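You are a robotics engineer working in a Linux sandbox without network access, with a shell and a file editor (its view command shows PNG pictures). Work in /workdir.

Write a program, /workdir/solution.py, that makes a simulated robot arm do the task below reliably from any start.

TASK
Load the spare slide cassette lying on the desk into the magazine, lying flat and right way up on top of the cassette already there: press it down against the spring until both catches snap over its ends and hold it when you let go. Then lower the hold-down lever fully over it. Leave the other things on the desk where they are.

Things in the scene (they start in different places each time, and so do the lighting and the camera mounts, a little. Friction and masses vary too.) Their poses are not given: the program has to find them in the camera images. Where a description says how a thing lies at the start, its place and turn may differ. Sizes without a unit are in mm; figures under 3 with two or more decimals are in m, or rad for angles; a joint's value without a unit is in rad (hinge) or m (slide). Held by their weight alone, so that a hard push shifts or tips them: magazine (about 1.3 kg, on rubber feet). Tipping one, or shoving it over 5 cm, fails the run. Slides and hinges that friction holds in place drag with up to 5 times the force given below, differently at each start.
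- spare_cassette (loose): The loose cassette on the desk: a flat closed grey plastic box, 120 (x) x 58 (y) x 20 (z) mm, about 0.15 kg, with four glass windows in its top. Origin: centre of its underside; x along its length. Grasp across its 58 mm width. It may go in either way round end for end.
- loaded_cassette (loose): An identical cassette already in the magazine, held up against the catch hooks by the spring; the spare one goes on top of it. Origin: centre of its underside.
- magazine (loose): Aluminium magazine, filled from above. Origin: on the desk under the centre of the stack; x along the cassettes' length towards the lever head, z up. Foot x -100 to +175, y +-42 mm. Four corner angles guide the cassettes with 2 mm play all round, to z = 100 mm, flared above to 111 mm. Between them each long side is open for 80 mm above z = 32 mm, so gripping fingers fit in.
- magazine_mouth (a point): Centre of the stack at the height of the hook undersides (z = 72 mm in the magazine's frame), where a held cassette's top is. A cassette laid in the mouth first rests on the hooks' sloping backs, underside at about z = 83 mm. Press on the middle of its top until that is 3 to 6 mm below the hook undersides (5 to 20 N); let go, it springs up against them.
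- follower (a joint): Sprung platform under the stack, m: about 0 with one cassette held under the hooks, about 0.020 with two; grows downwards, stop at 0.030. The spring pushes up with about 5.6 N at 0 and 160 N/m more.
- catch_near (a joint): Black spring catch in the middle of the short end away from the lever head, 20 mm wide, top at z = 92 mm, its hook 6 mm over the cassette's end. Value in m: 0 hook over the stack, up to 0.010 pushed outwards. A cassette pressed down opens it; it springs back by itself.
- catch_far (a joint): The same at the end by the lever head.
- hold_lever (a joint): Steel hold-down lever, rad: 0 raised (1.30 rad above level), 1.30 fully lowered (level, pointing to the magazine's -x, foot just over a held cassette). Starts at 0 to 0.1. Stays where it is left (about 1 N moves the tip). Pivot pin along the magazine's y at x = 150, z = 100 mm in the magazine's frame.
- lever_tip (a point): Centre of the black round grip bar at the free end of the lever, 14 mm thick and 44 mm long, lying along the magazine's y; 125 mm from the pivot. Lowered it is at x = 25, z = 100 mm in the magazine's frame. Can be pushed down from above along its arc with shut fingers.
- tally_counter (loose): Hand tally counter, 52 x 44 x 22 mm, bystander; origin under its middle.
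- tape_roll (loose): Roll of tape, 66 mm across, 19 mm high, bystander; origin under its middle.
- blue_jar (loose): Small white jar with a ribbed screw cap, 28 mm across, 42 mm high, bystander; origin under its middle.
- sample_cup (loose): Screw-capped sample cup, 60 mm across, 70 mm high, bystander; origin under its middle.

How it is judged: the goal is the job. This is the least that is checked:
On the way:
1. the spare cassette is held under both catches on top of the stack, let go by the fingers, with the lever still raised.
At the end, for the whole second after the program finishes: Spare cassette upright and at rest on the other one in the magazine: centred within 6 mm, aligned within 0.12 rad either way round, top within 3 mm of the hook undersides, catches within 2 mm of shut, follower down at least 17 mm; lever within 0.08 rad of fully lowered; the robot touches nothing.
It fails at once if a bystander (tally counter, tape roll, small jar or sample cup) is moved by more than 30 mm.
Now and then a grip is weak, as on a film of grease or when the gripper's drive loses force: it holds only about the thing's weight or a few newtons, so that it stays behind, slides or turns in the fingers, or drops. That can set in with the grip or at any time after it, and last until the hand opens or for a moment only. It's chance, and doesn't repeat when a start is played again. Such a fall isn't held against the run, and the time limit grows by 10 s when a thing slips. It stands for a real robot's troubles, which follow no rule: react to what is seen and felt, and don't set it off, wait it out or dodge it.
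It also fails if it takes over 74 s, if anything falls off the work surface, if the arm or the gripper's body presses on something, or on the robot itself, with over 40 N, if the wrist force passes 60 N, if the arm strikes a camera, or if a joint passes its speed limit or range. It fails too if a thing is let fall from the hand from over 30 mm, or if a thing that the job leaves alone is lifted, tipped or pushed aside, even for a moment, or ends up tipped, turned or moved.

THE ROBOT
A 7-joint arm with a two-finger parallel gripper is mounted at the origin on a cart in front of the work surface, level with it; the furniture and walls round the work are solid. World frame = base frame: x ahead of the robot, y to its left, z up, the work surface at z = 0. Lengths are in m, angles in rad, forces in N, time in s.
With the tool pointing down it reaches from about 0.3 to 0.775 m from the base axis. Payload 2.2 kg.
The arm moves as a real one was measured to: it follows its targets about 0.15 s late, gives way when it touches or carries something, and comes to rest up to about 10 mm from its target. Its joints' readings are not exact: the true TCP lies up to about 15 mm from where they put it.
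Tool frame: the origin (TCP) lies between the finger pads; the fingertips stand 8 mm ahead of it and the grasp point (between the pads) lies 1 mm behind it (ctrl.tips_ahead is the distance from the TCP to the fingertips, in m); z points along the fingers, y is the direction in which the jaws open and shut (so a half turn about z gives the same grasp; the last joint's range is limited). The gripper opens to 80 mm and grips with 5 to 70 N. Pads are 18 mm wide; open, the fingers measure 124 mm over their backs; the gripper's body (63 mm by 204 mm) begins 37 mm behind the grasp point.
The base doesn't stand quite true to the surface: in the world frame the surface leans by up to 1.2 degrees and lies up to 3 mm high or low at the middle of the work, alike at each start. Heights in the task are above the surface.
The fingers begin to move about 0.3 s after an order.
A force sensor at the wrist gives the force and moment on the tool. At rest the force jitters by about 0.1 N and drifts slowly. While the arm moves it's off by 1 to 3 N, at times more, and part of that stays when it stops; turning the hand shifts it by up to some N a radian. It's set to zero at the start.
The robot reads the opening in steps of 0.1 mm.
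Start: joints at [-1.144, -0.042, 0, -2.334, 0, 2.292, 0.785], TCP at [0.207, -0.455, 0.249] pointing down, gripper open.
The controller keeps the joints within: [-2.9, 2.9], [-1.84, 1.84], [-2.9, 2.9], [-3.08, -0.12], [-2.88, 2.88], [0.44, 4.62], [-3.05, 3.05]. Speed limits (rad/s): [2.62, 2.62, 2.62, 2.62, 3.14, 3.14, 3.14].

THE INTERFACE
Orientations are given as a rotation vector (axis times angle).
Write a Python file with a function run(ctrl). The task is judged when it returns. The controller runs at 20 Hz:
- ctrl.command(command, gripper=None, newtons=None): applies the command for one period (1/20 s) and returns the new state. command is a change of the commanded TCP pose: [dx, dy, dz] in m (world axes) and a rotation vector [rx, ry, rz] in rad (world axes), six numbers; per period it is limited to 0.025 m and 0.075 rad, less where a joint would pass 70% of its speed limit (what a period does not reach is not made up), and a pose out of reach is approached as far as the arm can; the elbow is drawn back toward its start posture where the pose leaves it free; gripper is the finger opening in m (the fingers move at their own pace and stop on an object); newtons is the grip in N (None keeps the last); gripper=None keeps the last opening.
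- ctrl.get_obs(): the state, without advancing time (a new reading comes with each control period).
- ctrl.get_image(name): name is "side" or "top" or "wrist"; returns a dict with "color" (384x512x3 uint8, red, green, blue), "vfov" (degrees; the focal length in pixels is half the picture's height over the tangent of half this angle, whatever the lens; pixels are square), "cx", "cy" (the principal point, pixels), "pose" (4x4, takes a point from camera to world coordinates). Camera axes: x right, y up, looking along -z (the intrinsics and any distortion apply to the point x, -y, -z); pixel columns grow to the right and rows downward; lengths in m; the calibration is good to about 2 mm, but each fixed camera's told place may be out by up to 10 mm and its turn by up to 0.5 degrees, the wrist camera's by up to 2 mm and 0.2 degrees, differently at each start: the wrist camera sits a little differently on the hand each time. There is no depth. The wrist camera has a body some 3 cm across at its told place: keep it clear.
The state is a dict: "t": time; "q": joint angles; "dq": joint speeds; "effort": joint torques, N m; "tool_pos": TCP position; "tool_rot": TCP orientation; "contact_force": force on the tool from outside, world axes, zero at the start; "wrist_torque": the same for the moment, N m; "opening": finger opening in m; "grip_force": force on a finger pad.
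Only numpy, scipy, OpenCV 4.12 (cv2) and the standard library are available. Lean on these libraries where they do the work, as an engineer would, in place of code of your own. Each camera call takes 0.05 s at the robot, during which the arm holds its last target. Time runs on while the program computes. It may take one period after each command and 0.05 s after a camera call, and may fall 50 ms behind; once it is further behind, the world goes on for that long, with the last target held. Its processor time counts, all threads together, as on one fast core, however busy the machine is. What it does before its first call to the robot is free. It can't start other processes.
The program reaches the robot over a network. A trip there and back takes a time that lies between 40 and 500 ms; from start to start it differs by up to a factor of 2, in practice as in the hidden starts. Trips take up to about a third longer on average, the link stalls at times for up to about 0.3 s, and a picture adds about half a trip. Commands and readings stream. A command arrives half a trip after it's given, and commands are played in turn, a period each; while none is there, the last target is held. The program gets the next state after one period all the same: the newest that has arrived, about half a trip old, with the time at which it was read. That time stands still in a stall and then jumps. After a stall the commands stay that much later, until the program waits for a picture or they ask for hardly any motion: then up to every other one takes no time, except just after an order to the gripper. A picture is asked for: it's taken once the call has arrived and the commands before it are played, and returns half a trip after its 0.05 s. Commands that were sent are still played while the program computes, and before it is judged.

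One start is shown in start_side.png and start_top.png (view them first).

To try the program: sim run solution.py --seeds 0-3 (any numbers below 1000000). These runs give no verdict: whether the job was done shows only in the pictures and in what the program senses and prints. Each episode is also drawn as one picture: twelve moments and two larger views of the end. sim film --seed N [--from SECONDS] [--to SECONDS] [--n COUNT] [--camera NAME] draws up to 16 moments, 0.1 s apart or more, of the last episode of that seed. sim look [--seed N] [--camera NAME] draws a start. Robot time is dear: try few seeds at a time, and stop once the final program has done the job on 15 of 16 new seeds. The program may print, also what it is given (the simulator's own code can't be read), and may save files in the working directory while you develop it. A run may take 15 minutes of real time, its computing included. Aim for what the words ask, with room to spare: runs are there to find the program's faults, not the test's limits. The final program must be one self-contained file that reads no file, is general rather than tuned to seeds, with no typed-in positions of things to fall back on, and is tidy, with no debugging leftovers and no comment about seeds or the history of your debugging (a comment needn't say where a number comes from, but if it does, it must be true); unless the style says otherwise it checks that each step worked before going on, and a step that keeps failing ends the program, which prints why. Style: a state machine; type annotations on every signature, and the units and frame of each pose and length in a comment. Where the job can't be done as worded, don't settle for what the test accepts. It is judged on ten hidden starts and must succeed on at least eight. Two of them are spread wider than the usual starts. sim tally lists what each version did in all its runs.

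View /workdir/start_side.png

View /workdir/start_top.png

```bash
cd /workdir; ls -la; sim --help; sim run --help; sim look --help; sim film --help; nproc; python3 -V
```

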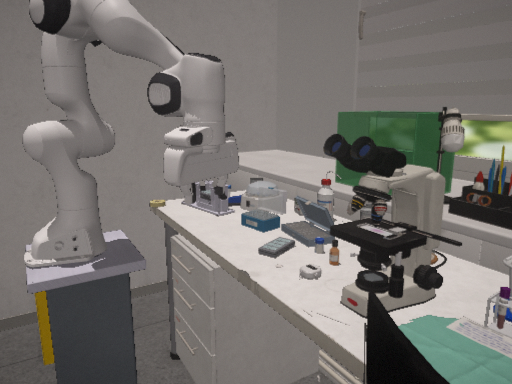

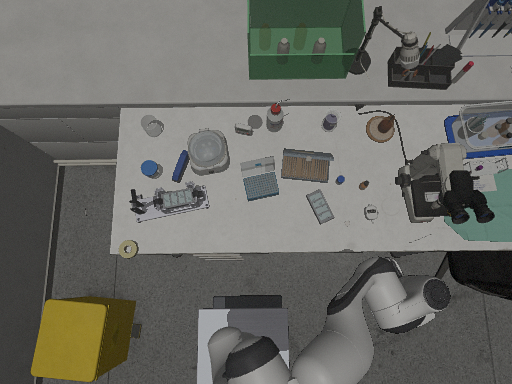

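```text
total 604
drwxr-xr-x  3 agent agent   4096 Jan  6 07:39 .
drwxr-xr-x 23 root  root    4096 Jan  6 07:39 ..
drwxr-xr-x  2 agent agent   4096 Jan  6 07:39 pics
-rw-r--r--  1 agent agent 289831 Jan  1  1970 start_side.png
-rw-r--r--  1 agent agent 313810 Jan  1  1970 start_top.png
usage: sim [-h] {run,look,film,tally} ...

positional arguments:
  {run,look,film,tally}

options:
  -h, --help            show this help message and exit
usage: sim run [-h] [--seeds SEEDS] [--film] program

positional arguments:
  program

options:
  -h, --help     show this help message and exit
  --seeds SEEDS
  --film
usage: sim look [-h] [--seed SEED] [--camera CAMERA]

options:
  -h, --help       show this help message and exit
  --seed SEED
  --camera CAMERA
usage: sim film [-h] [--seed SEED] [--from START] [--to STOP] [--n N]
                [--camera CAMERA]

options:
  -h, --help       show this help message and exit
  --seed SEED
  --from START
  --to STOP
  --n N
  --camera CAMERA
4
Python 3.13.15
```

```bash
cd /workdir; for s in 0 1 2 3 4 5; do sim look --seed $s --camera top; done; sim look --seed 0 --camera wrist; sim look --seed 0; ls -la pics; python3 -c "import cv2,scipy,numpy;print(cv2.__version__,scipy.__version__,numpy.__version__)"; python3 -c "import matplotlib"; sim tally
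```

```text
picture: /workdir/pics/look_1.png
picture: /workdir/pics/look_2.png
picture: /workdir/pics/look_3.png
picture: /workdir/pics/look_4.png
picture: /workdir/pics/look_5.png
picture: /workdir/pics/look_6.png
picture: /workdir/pics/look_7.png
picture: /workdir/pics/look_8.png
total 2432
drwxr-xr-x 2 agent agent   4096 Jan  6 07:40 .
drwxr-xr-x 3 agent agent   4096 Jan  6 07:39 ..
-rw-r--r-- 1 agent agent 316422 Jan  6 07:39 look_1.png
-rw-r--r-- 1 agent agent 322174 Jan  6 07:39 look_2.png
-rw-r--r-- 1 agent agent 323751 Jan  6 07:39 look_3.png
-rw-r--r-- 1 agent agent 319186 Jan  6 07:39 look_4.png
-rw-r--r-- 1 agent agent 321790 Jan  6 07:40 look_5.png
-rw-r--r-- 1 agent agent 322436 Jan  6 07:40 look_6.png
-rw-r--r-- 1 agent agent 251113 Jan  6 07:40 look_7.png
-rw-r--r-- 1 agent agent 289584 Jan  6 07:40 look_8.png
4.12.0 1.16.1 2.3.5
no runs yet
Traceback (most recent call last):
  File "<string>", line 1, in <module>
    import matplotlib
ModuleNotFoundError: No module named 'matplotlib'
```

```bash
cd /workdir; python3 -c "
import cv2,numpy as np
im=[cv2.imread(f'pics/look_{i}.png') for i in range(1,7)]
print(im[0].shape)
im=[cv2.resize(i[70:290,80:460],None,fx=2.2,fy=2.2,interpolation=cv2.INTER_CUBIC) for i in im]
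cv2.imwrite('m.png',np.vstack([np.hstack(im[i:i+2]) for i in (0,2,4)]))"
```

View /workdir/m.png

View /workdir/pics/look_7.png

```text
(384, 512, 3)
```

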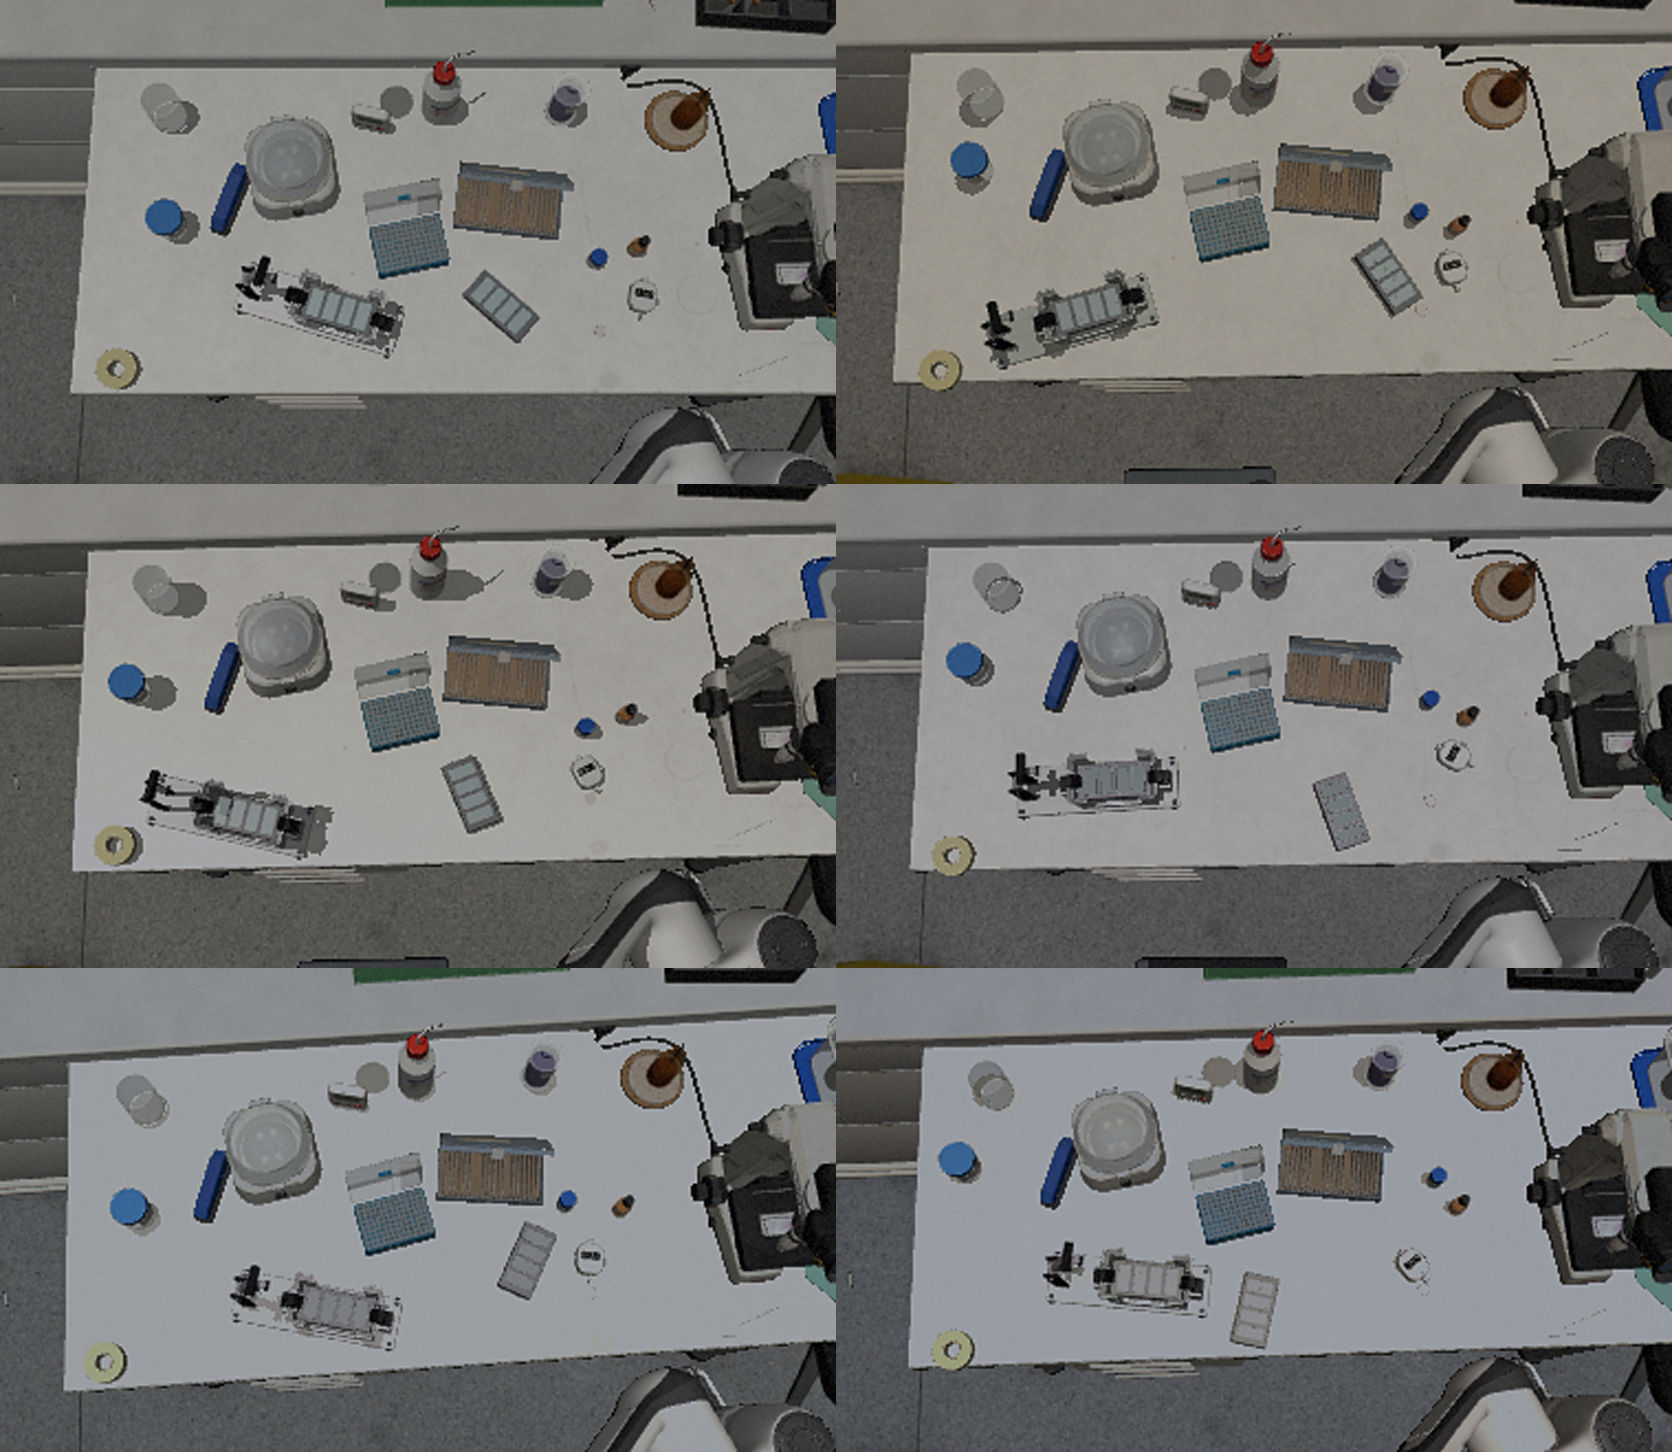

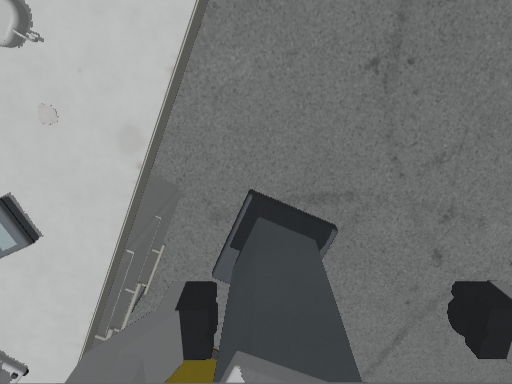

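```bash
cd /workdir; mkdir -p d; cat > p0.py <<'E'
import numpy as np, pickle, time
from scipy.spatial.transform import Rotation as R
def run(ctrl):
    np.set_printoptions(precision=4,suppress=True)
    o=ctrl.get_obs(); print(o, ctrl.tips_ahead, [a for a in dir(ctrl) if a[0]!='_'])
    out={}
    for n in ('top','side','wrist'):
        im=ctrl.get_image(n); out[n]=im
        print(n,{k:v for k,v in im.items() if k!='color'}, ctrl.get_obs()['t'])
    T=np.eye(4);T[:3,:3]=R.from_rotvec(o['tool_rot']).as_matrix();T[:3,3]=o['tool_pos']
    print(T);print(np.linalg.inv(T)@out['wrist']['pose'])
    pickle.dump(out,open('/workdir/d/start_%d.pkl'%int(time.time()*1000),'wb'))
E
sim run p0.py --seeds 0-1; ls d
```

```text
seed 0: ran (1.78 s)
  peaks (forces smoothed over 0.04 s; joint_speed as a share of its limit): {'wrist_N': 0.05, 'joint_speed': 0.0}
  printed:
    {'t': 0.0, 'q': array([-1.1441, -0.0423,  0.0002, -2.3363,  0.    ,  2.2924,  0.7854]), 'dq': array([-0.0014, -0.0003, -0.0012, -0.0003,  0.0003,  0.0016,  0.0004]), 'effort': array([ -0.1045, -27.309 ,  -0.133 ,  20.9211,   0.4607,   2.3525,
             0.0495]), 'tool_pos': array([ 0.2067, -0.4544,  0.2486]), 'tool_rot': array([-2.6408,  1.7001,  0.0021]), 'contact_force': array([0., 0., 0.]), 'wrist_torque': array([-0.0027, -0.0017, -0.004 ]), 'grip_force': 0.0, 'opening': 0.08054599999999999} 0.008 ['MotionError', 'command', 'get_image', 'get_obs', 'tips_ahead']
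    top {'vfov': 52.379401755021235, 'cx': 255.45707056194868, 'cy': 188.44980845825003, 'pose': array([[-0.0071,  0.9752, -0.2214,  0.2501],
           [-0.9999, -0.0046,  0.0119, -0.0161],
           [ 0.0106,  0.2215,  0.9751,  1.4298],
           [ 0.    ,  0.    ,  0.    ,  1.    ]])} 0.125
    side {'vfov': 53.15374950465174, 'cx': 245.73422017965493, 'cy': 186.28546711899688, 'pose': array([[ 0.8675,  0.1155, -0.4838, -0.1125],
           [-0.4972,  0.1749, -0.8498, -1.1744],
           [-0.0136,  0.9778,  0.2092,  0.4209],
           [ 0.    ,  0.    ,  0.    ,  1.    ]])} 0.2667
    wrist {'vfov': 63.2249388715778, 'cx': 261.4714176150792, 'cy': 195.68591311471263, 'pose': array([[-0.9101,  0.3943,  0.1273,  0.2553],
           [-0.4144, -0.866 , -0.28  , -0.5049],
           [-0.0002, -0.3076,  0.9515,  0.3332],
           [ 0.    ,  0.    ,  0.    ,  1.    ]])} 0.4417
    [[ 0.414  -0.9103 -0.0007  0.2067]
     [-0.9103 -0.414   0.0014 -0.4544]
     [-0.0016  0.     -1.      0.2486]
     [ 0.      0.      0.      1.    ]]
    [[ 0.0004  0.952   0.3061  0.066 ]
     [ 1.     -0.0005  0.0001 -0.0234]
     [ 0.0002  0.3061 -0.952  -0.0847]
     [ 0.      0.      0.      1.    ]]
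seed 1: ran (1.72 s)
  peaks (forces smoothed over 0.04 s; joint_speed as a share of its limit): {'wrist_N': 0.05, 'joint_speed': 0.0}
  printed:
    {'t': 0.0, 'q': array([-1.1441, -0.0423,  0.0001, -2.3363,  0.    ,  2.2924,  0.7854]), 'dq': array([-0.0012,  0.0002,  0.0014,  0.0009,  0.0005,  0.0005,  0.0007]), 'effort': array([ -0.1031, -27.299 ,  -0.1281,  20.933 ,   0.4696,   2.3564,
             0.0494]), 'tool_pos': array([ 0.2067, -0.4544,  0.2486]), 'tool_rot': array([-2.6408,  1.7001,  0.0021]), 'contact_force': array([0., 0., 0.]), 'wrist_torque': array([ 0.004 , -0.009 ,  0.0027]), 'grip_force': 0.0, 'opening': 0.08054599999999999} 0.008 ['MotionError', 'command', 'get_image', 'get_obs', 'tips_ahead']
    top {'vfov': 52.379401755021235, 'cx': 255.45707056194868, 'cy': 188.44980845825003, 'pose': array([[-0.0189,  0.9801, -0.1978,  0.245 ],
           [-0.9998, -0.0165,  0.0138, -0.0254],
           [ 0.0103,  0.198 ,  0.9801,  1.4222],
           [ 0.    ,  0.    ,  0.    ,  1.    ]])} 0.1083
    side {'vfov': 53.15374950465174, 'cx': 245.73422017965493, 'cy': 186.28546711899688, 'pose': array([[ 0.8714,  0.1182, -0.4762, -0.095 ],
           [-0.4906,  0.2122, -0.8451, -1.1696],
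           [ 0.0012,  0.9701,  0.2429,  0.4447],
           [ 0.    ,  0.    ,  0.    ,  1.    ]])} 0.2417
    wrist {'vfov': 63.2249388715778, 'cx': 261.4714176150792, 'cy': 195.68591311471263, 'pose': array([[-0.9101,  0.3943,  0.1273,  0.2553],
           [-0.4144, -0.866 , -0.28  , -0.5049],
           [-0.0002, -0.3076,  0.9515,  0.3332],
           [ 0.    ,  0.    ,  0.    ,  1.    ]])} 0.3917
    [[ 0.414  -0.9103 -0.0007  0.2067]
     [-0.9103 -0.414   0.0014 -0.4544]
     [-0.0016  0.     -1.      0.2486]
     [ 0.      0.      0.      1.    ]]
    [[ 0.0004  0.952   0.3061  0.066 ]
     [ 1.     -0.0004  0.0001 -0.0234]
     [ 0.0002  0.3061 -0.952  -0.0847]
     [ 0.      0.      0.      1.    ]]
2 run
start_1799221226147.pkl
start_1799221226380.pkl
```

```bash
cd /workdir; cat > u.py <<'E'
import numpy as np, cv2, pickle, glob
np.set_printoptions(precision=4,suppress=True,linewidth=160)
def proj(im,P):
    T=im['pose'];c=(np.asarray(P)-T[:3,3])@T[:3,:3];f=192/np.tan(np.radians(im['vfov'])/2)
    return np.stack([im['cx']+f*c[...,0]/-c[...,2],im['cy']-f*c[...,1]/-c[...,2]],-1)
def back(im,uv,z):
    T=im['pose'];f=192/np.tan(np.radians(im['vfov'])/2)
    d=T[:3,:3]@np.array([(uv[0]-im['cx'])/f,-(uv[1]-im['cy'])/f,-1]);return T[:3,3]+d*(z-T[2,3])/d[2]
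E
python3 -c "
from u import *
for f,pts in zip(sorted(glob.glob('d/start*')),[[(500,306),(297,296),(382,321)],[(1386-836,277),(1045-836,323),(1133-836,295)]]):
    im=pickle.load(open(f,'rb'))['top']
    for p,z in zip(pts,(.02,.09,.09)): print(back(im,(p[0]/2.2+80,p[1]/2.2+70),z))
    for p in [(120,108),(112,252),(400,250),(410,190),(305,160)]: print('  ',back(im,p,0))
"
```

```text
[ 0.4917 -0.2228  0.02  ]
[0.4975 0.1088 0.09  ]
[ 0.4568 -0.0255  0.09  ]
   [0.901  0.4958 0.    ]
   [0.342  0.4857 0.    ]
   [ 0.3425 -0.5582  0.    ]
   [ 0.566  -0.6161  0.    ]
   [ 0.6854 -0.2239  0.    ]
[ 0.4956 -0.3173  0.02  ]
[0.4194 0.2332 0.09  ]
[0.4612 0.0964 0.09  ]
   [0.8579 0.4719 0.    ]
   [0.3083 0.4732 0.    ]
   [ 0.2963 -0.5638  0.    ]
   [ 0.5165 -0.6216  0.    ]
   [ 0.6385 -0.2346  0.    ]
```

```bash
cd /workdir; python3 -c "
from u import *
for f,pts in zip(sorted(glob.glob('d/start*')),[[(500,306),(297,296),(382,321)],[(1386-836,277),(1045-836,323),(1133-836,295)]]):
    im=pickle.load(open(f,'rb'))['top'];print(im['pose'][:,3])
    X,Y=np.meshgrid(np.arange(.9,.2,-.002),np.arange(.6,-.7,-.002),indexing='ij')
    uv=proj(im,np.stack([X,Y,0*X],-1)).astype('f4')
    r=cv2.remap(im['color'],uv,None,cv2.INTER_CUBIC)
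    cv2.imwrite(f[:-4].replace('start','r')+'.png',r[...,::-1])
cv2.imwrite('m.png',cv2.resize(np.vstack([cv2.imread(f) for f in sorted(glob.glob('d/r_*png'))]),None,fx=2,fy=2))
"
```

View /workdir/m.png

```text
[ 0.2501 -0.0161  1.4298  1.    ]
[ 0.245  -0.0254  1.4222  1.    ]
```

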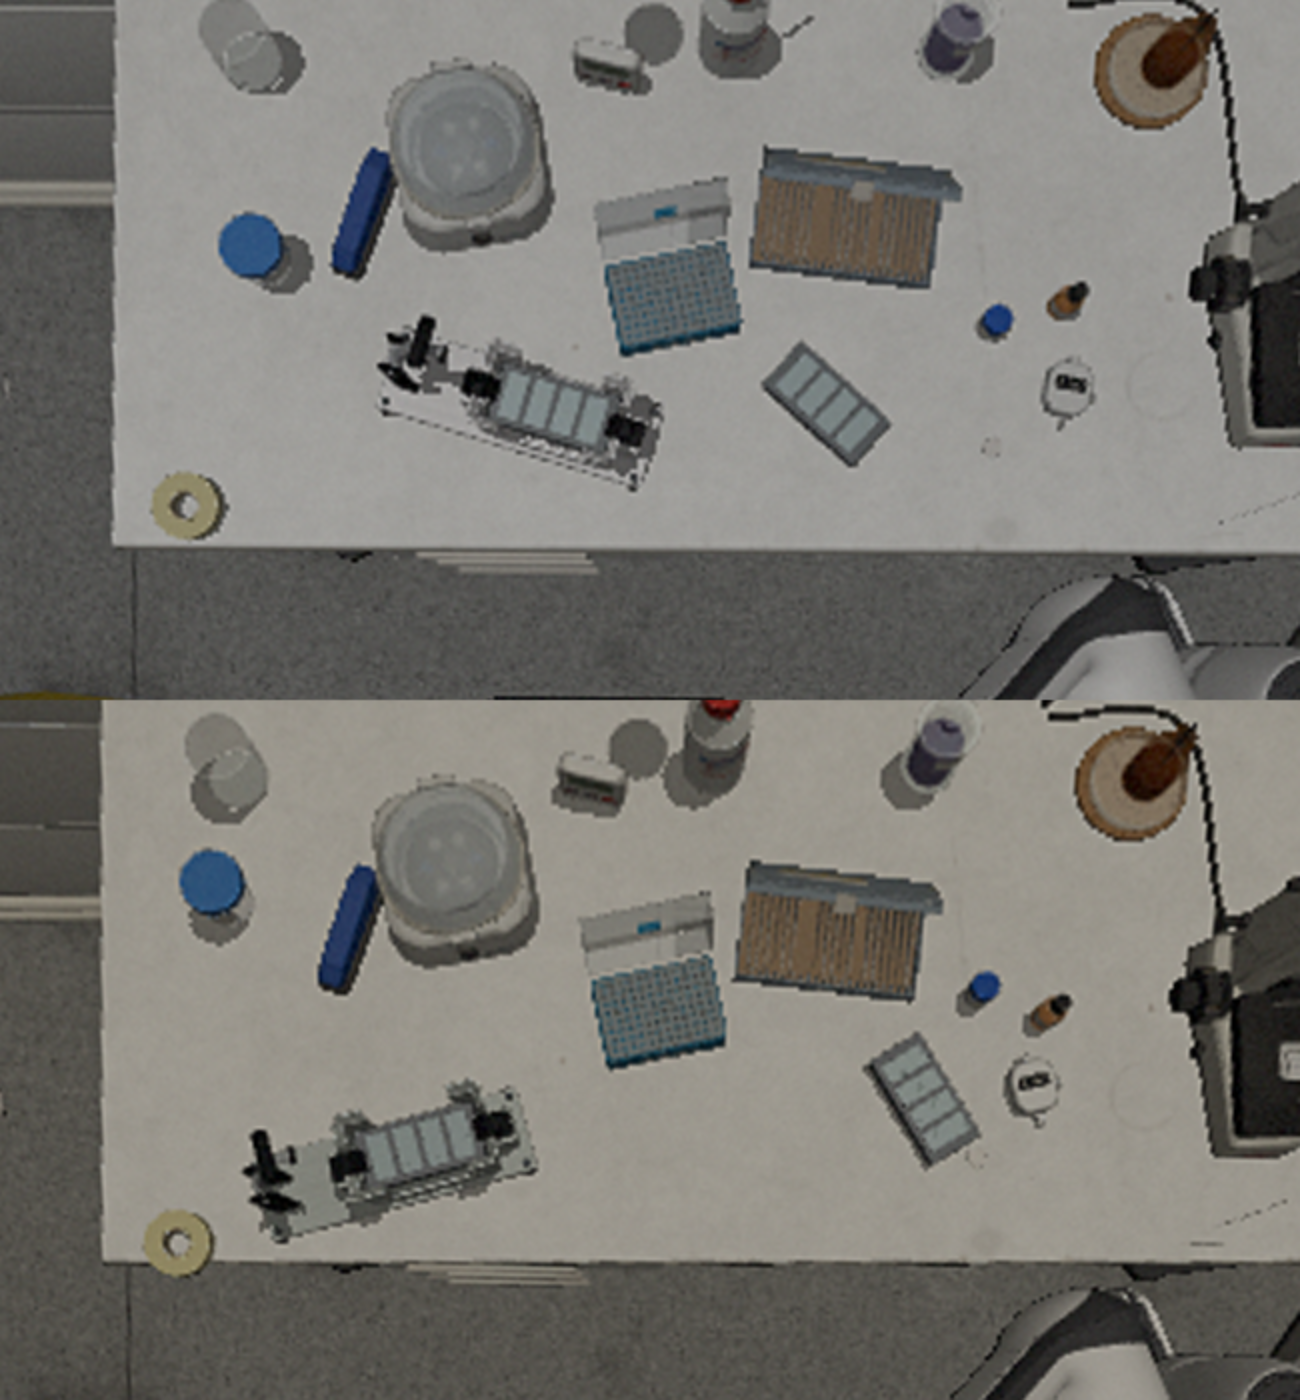

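```bash
cd /workdir; cat > p1.py <<'E'
import numpy as np, pickle, time
from scipy.spatial.transform import Rotation as R
def down(yaw,pitch=0): return R.from_euler('z',yaw)*R.from_euler('x',np.pi)*R.from_euler('y',pitch)
def run(ctrl):
    np.set_printoptions(precision=4,suppress=True,linewidth=150)
    o=ctrl.get_obs(); S={'p':o['tool_pos'].copy(),'r':R.from_rotvec(o['tool_rot'])}; log=[];ims=[]
    def step(p,r,g=None):
        o=ctrl.command(np.r_[p-S['p'],(r*S['r'].inv()).as_rotvec()],gripper=g);S['p']=p;S['r']=r
        log.append((p,r.as_rotvec(),o));return o
    def move(p,r,v=.25,wait=12):
        p=np.array(p);p0,r0=S['p'],S['r'];w=(r*r0.inv()).as_rotvec()
        n=int(max(np.linalg.norm(p-p0)/v,np.linalg.norm(w)/.8,.4)*20*1.3)
        for i in range(1,n+1):
            s=.5-.5*np.cos(np.pi*i/n);step(p0+s*(p-p0),R.from_rotvec(s*w)*r0)
        for i in range(wait):o=step(p,r)
        print(o['t'],p,o['tool_pos']-p,(R.from_rotvec(o['tool_rot'])*r.inv()).as_rotvec(),o['contact_force'],o['q'][6])
    def snap():
        im=ctrl.get_image('wrist');im['obs']=ctrl.get_obs();ims.append(im)
    move([.4,-.25,.25],down(.0),wait=0)
    for z in (.18,.12,.06):
        move([.4917,-.2228,z],down(.8));snap()
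    move([.4917,-.2228,.27],down(.8),wait=0)
    c=np.array([.477,.042,0]);a=1.28;ex=np.array([np.cos(a),np.sin(a),0]);ey=np.array([-ex[1],ex[0],0]);ez=np.array([0,0,1.])
    for x,y,z in [(0,0,.27),(0.08,0,.27),(-.02,0,.2),(-.02,0.04,.16),(-0.01,0,.135),(-.02,0,.27)]:
        move(c+x*ex+y*ey+z*ez,down(a));snap()
    move(c+.11*ex+.06*ey+.28*ez,down(a-1.57));snap()
    move(c+.0*ex+.06*ey+.2*ez+ez*.08,down(a-1.57,-.4));snap()
    pickle.dump((ims,log),open('/workdir/d/ex0.pkl','wb'))
E
sim run p1.py --seeds 0; python3 -c "
from u import *
ims,log=pickle.load(open('d/ex0.pkl','rb'))
im=[i['color'][...,::-1] for i in ims]+[ims[0]['color']*0]
cv2.imwrite('m.png',np.vstack([np.hstack(im[i:i+3]) for i in (0,3,6,9)]))"
```

View /workdir/m.png

```text
seed 0: stopped at 1.85 s: the program stopped with an error, or used up its computing time (1.85 s)
  peaks (forces smoothed over 0.04 s; joint_speed as a share of its limit): {'wrist_N': 0.74, 'joint_speed': 0.15}
  printed:
    Traceback (most recent call last):
      File "/workdir/p1.py", line 19, in run
        move([.4,-.25,.25],down(.0),wait=0)
        ~~~~^^^^^^^^^^^^^^^^^^^^^^^^^^^^^^^
      File "/workdir/p1.py", line 16, in move
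        print(o['t'],p,o['tool_pos']-p,(R.from_rotvec(o['tool_rot'])*r.inv()).as_rotvec(),o['contact_force'],o['q'][6])
              ^
    UnboundLocalError: cannot access local variable 'o' where it is not associated with a value
seed 0 drawn, picture: /workdir/pics/film_3_0.png
1 run
Traceback (most recent call last):
  File "<string>", line 3, in <module>
    ims,log=pickle.load(open('d/ex0.pkl','rb'))
                        ~~~~^^^^^^^^^^^^^^^^^^
FileNotFoundError: [Errno 2] No such file or directory: 'd/ex0.pkl'
```

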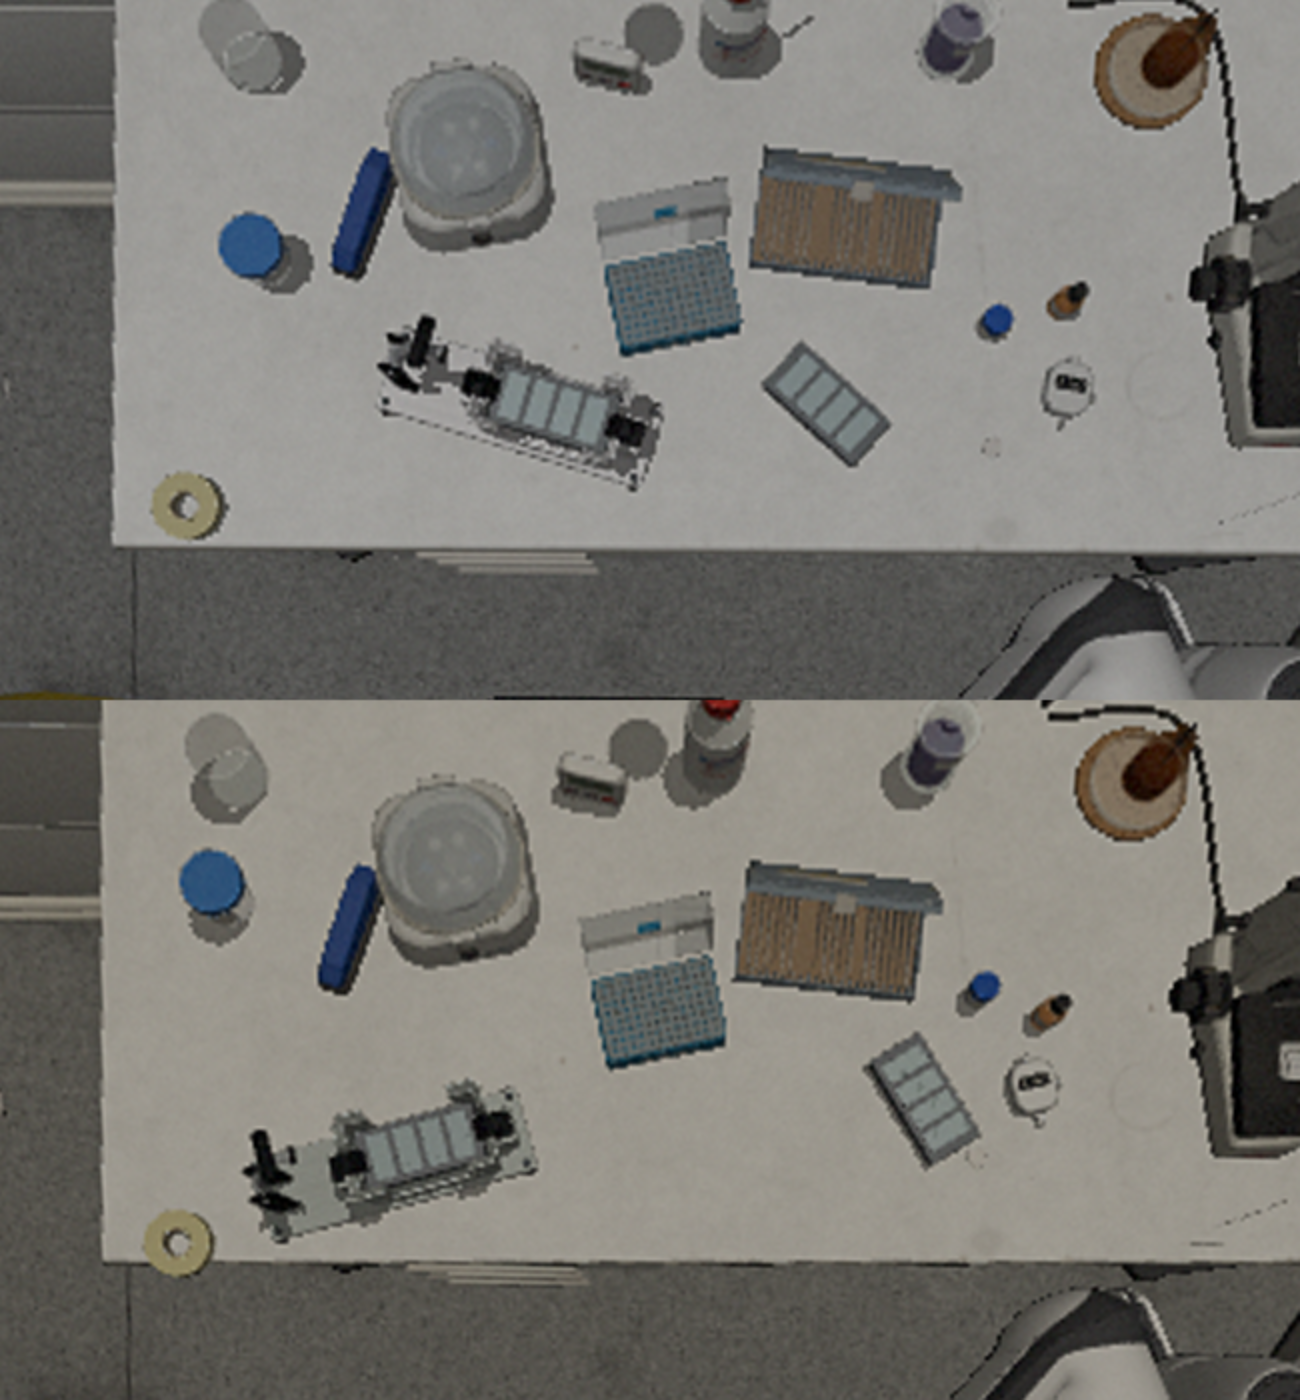

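```bash
cd /workdir; sed -i 's/;step(p0+s/;o=step(p0+s/' p1.py; sim run p1.py --seeds 0; python3 -c "
from u import *
ims,log=pickle.load(open('d/ex0.pkl','rb'))
im=[i['color'][...,::-1] for i in ims]+[ims[0]['color']*0]
cv2.imwrite('m.png',np.vstack([np.hstack(im[i:i+3]) for i in (0,3,6,9)]))"
```

View /workdir/m.png

```text
seed 0: ran (22.42 s)
  peaks (forces smoothed over 0.04 s; joint_speed as a share of its limit): {'wrist_N': 2.53, 'joint_speed': 0.36}
  printed:
    1.8167 [ 0.4  -0.25  0.25] [-0.0103 -0.0077 -0.0025] [-0.0052  0.0204 -0.0822] [-0.8033  0.4762 -0.8168] 0.27580335965201924
    3.7167 [ 0.4917 -0.2228  0.18  ] [-0.0036  0.003   0.0008] [ 0.0146  0.0055 -0.02  ] [-1.3344 -0.6919 -0.1708] -0.40022606134804556
    5.0 [ 0.4917 -0.2228  0.12  ] [-0.0009  0.002  -0.0019] [ 0.017   0.0053 -0.0142] [-1.0211 -0.9291  0.0428] -0.40168967465328703
    6.275 [ 0.4917 -0.2228  0.06  ] [-0.0011  0.0021 -0.001 ] [ 0.0161  0.0037 -0.0155] [-1.1695 -0.8069 -0.1376] -0.4016926472345679
    7.475 [ 0.4917 -0.2228  0.27  ] [ 0.0051 -0.0045 -0.0261] [-0.0257 -0.0205 -0.0106] [-1.6829 -0.0104  1.3305] -0.41091047118831764
    9.4417 [0.477 0.042 0.27 ] [ 0.0034 -0.0017 -0.0029] [-0.0088  0.0112 -0.0093] [-1.0169 -1.2086  0.4484] -0.417731672212638
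    10.75 [0.4999 0.1186 0.27  ] [-0.0025 -0.0019 -0.0008] [ 0.0089 -0.0004  0.0046] [-0.9708 -1.5855  0.3759] -0.28648577290839594
    12.1167 [0.4713 0.0228 0.2   ] [-0.0013 -0.0004 -0.0021] [ 0.01    0.0195 -0.0198] [-0.6505 -1.2619 -0.1281] -0.4436928401111124
    13.4083 [0.4329 0.0343 0.16  ] [-0.0006 -0.0011 -0.0033] [0.0075 0.0209 0.0071] [-0.944  -1.4169  0.0257] -0.4419754077545205
    14.6833 [0.4741 0.0324 0.135 ] [-0.003   0.0003 -0.0008] [ 0.0143  0.0125 -0.0023] [-1.0529 -1.2605 -0.0897] -0.44199386459788015
    16.15 [0.4713 0.0228 0.27  ] [ 0.0012  0.0013 -0.0002] [ 0.0103 -0.0147 -0.0163] [-0.8787 -1.222  -0.0683] -0.4419873311279408
    19.4917 [0.4511 0.1646 0.28  ] [-0.     -0.0035 -0.0014] [-0.0073 -0.0227  0.0157] [-0.591  -0.2416 -0.0406] 1.3899516647824675
    20.9 [0.4195 0.0592 0.28  ] [ 0.0002 -0.0038 -0.0026] [-0.0239 -0.0238 -0.0093] [-0.6332 -0.1859  0.3546] 1.1159067242251497
seed 0 drawn, picture: /workdir/pics/film_4_0.png
1 run
```

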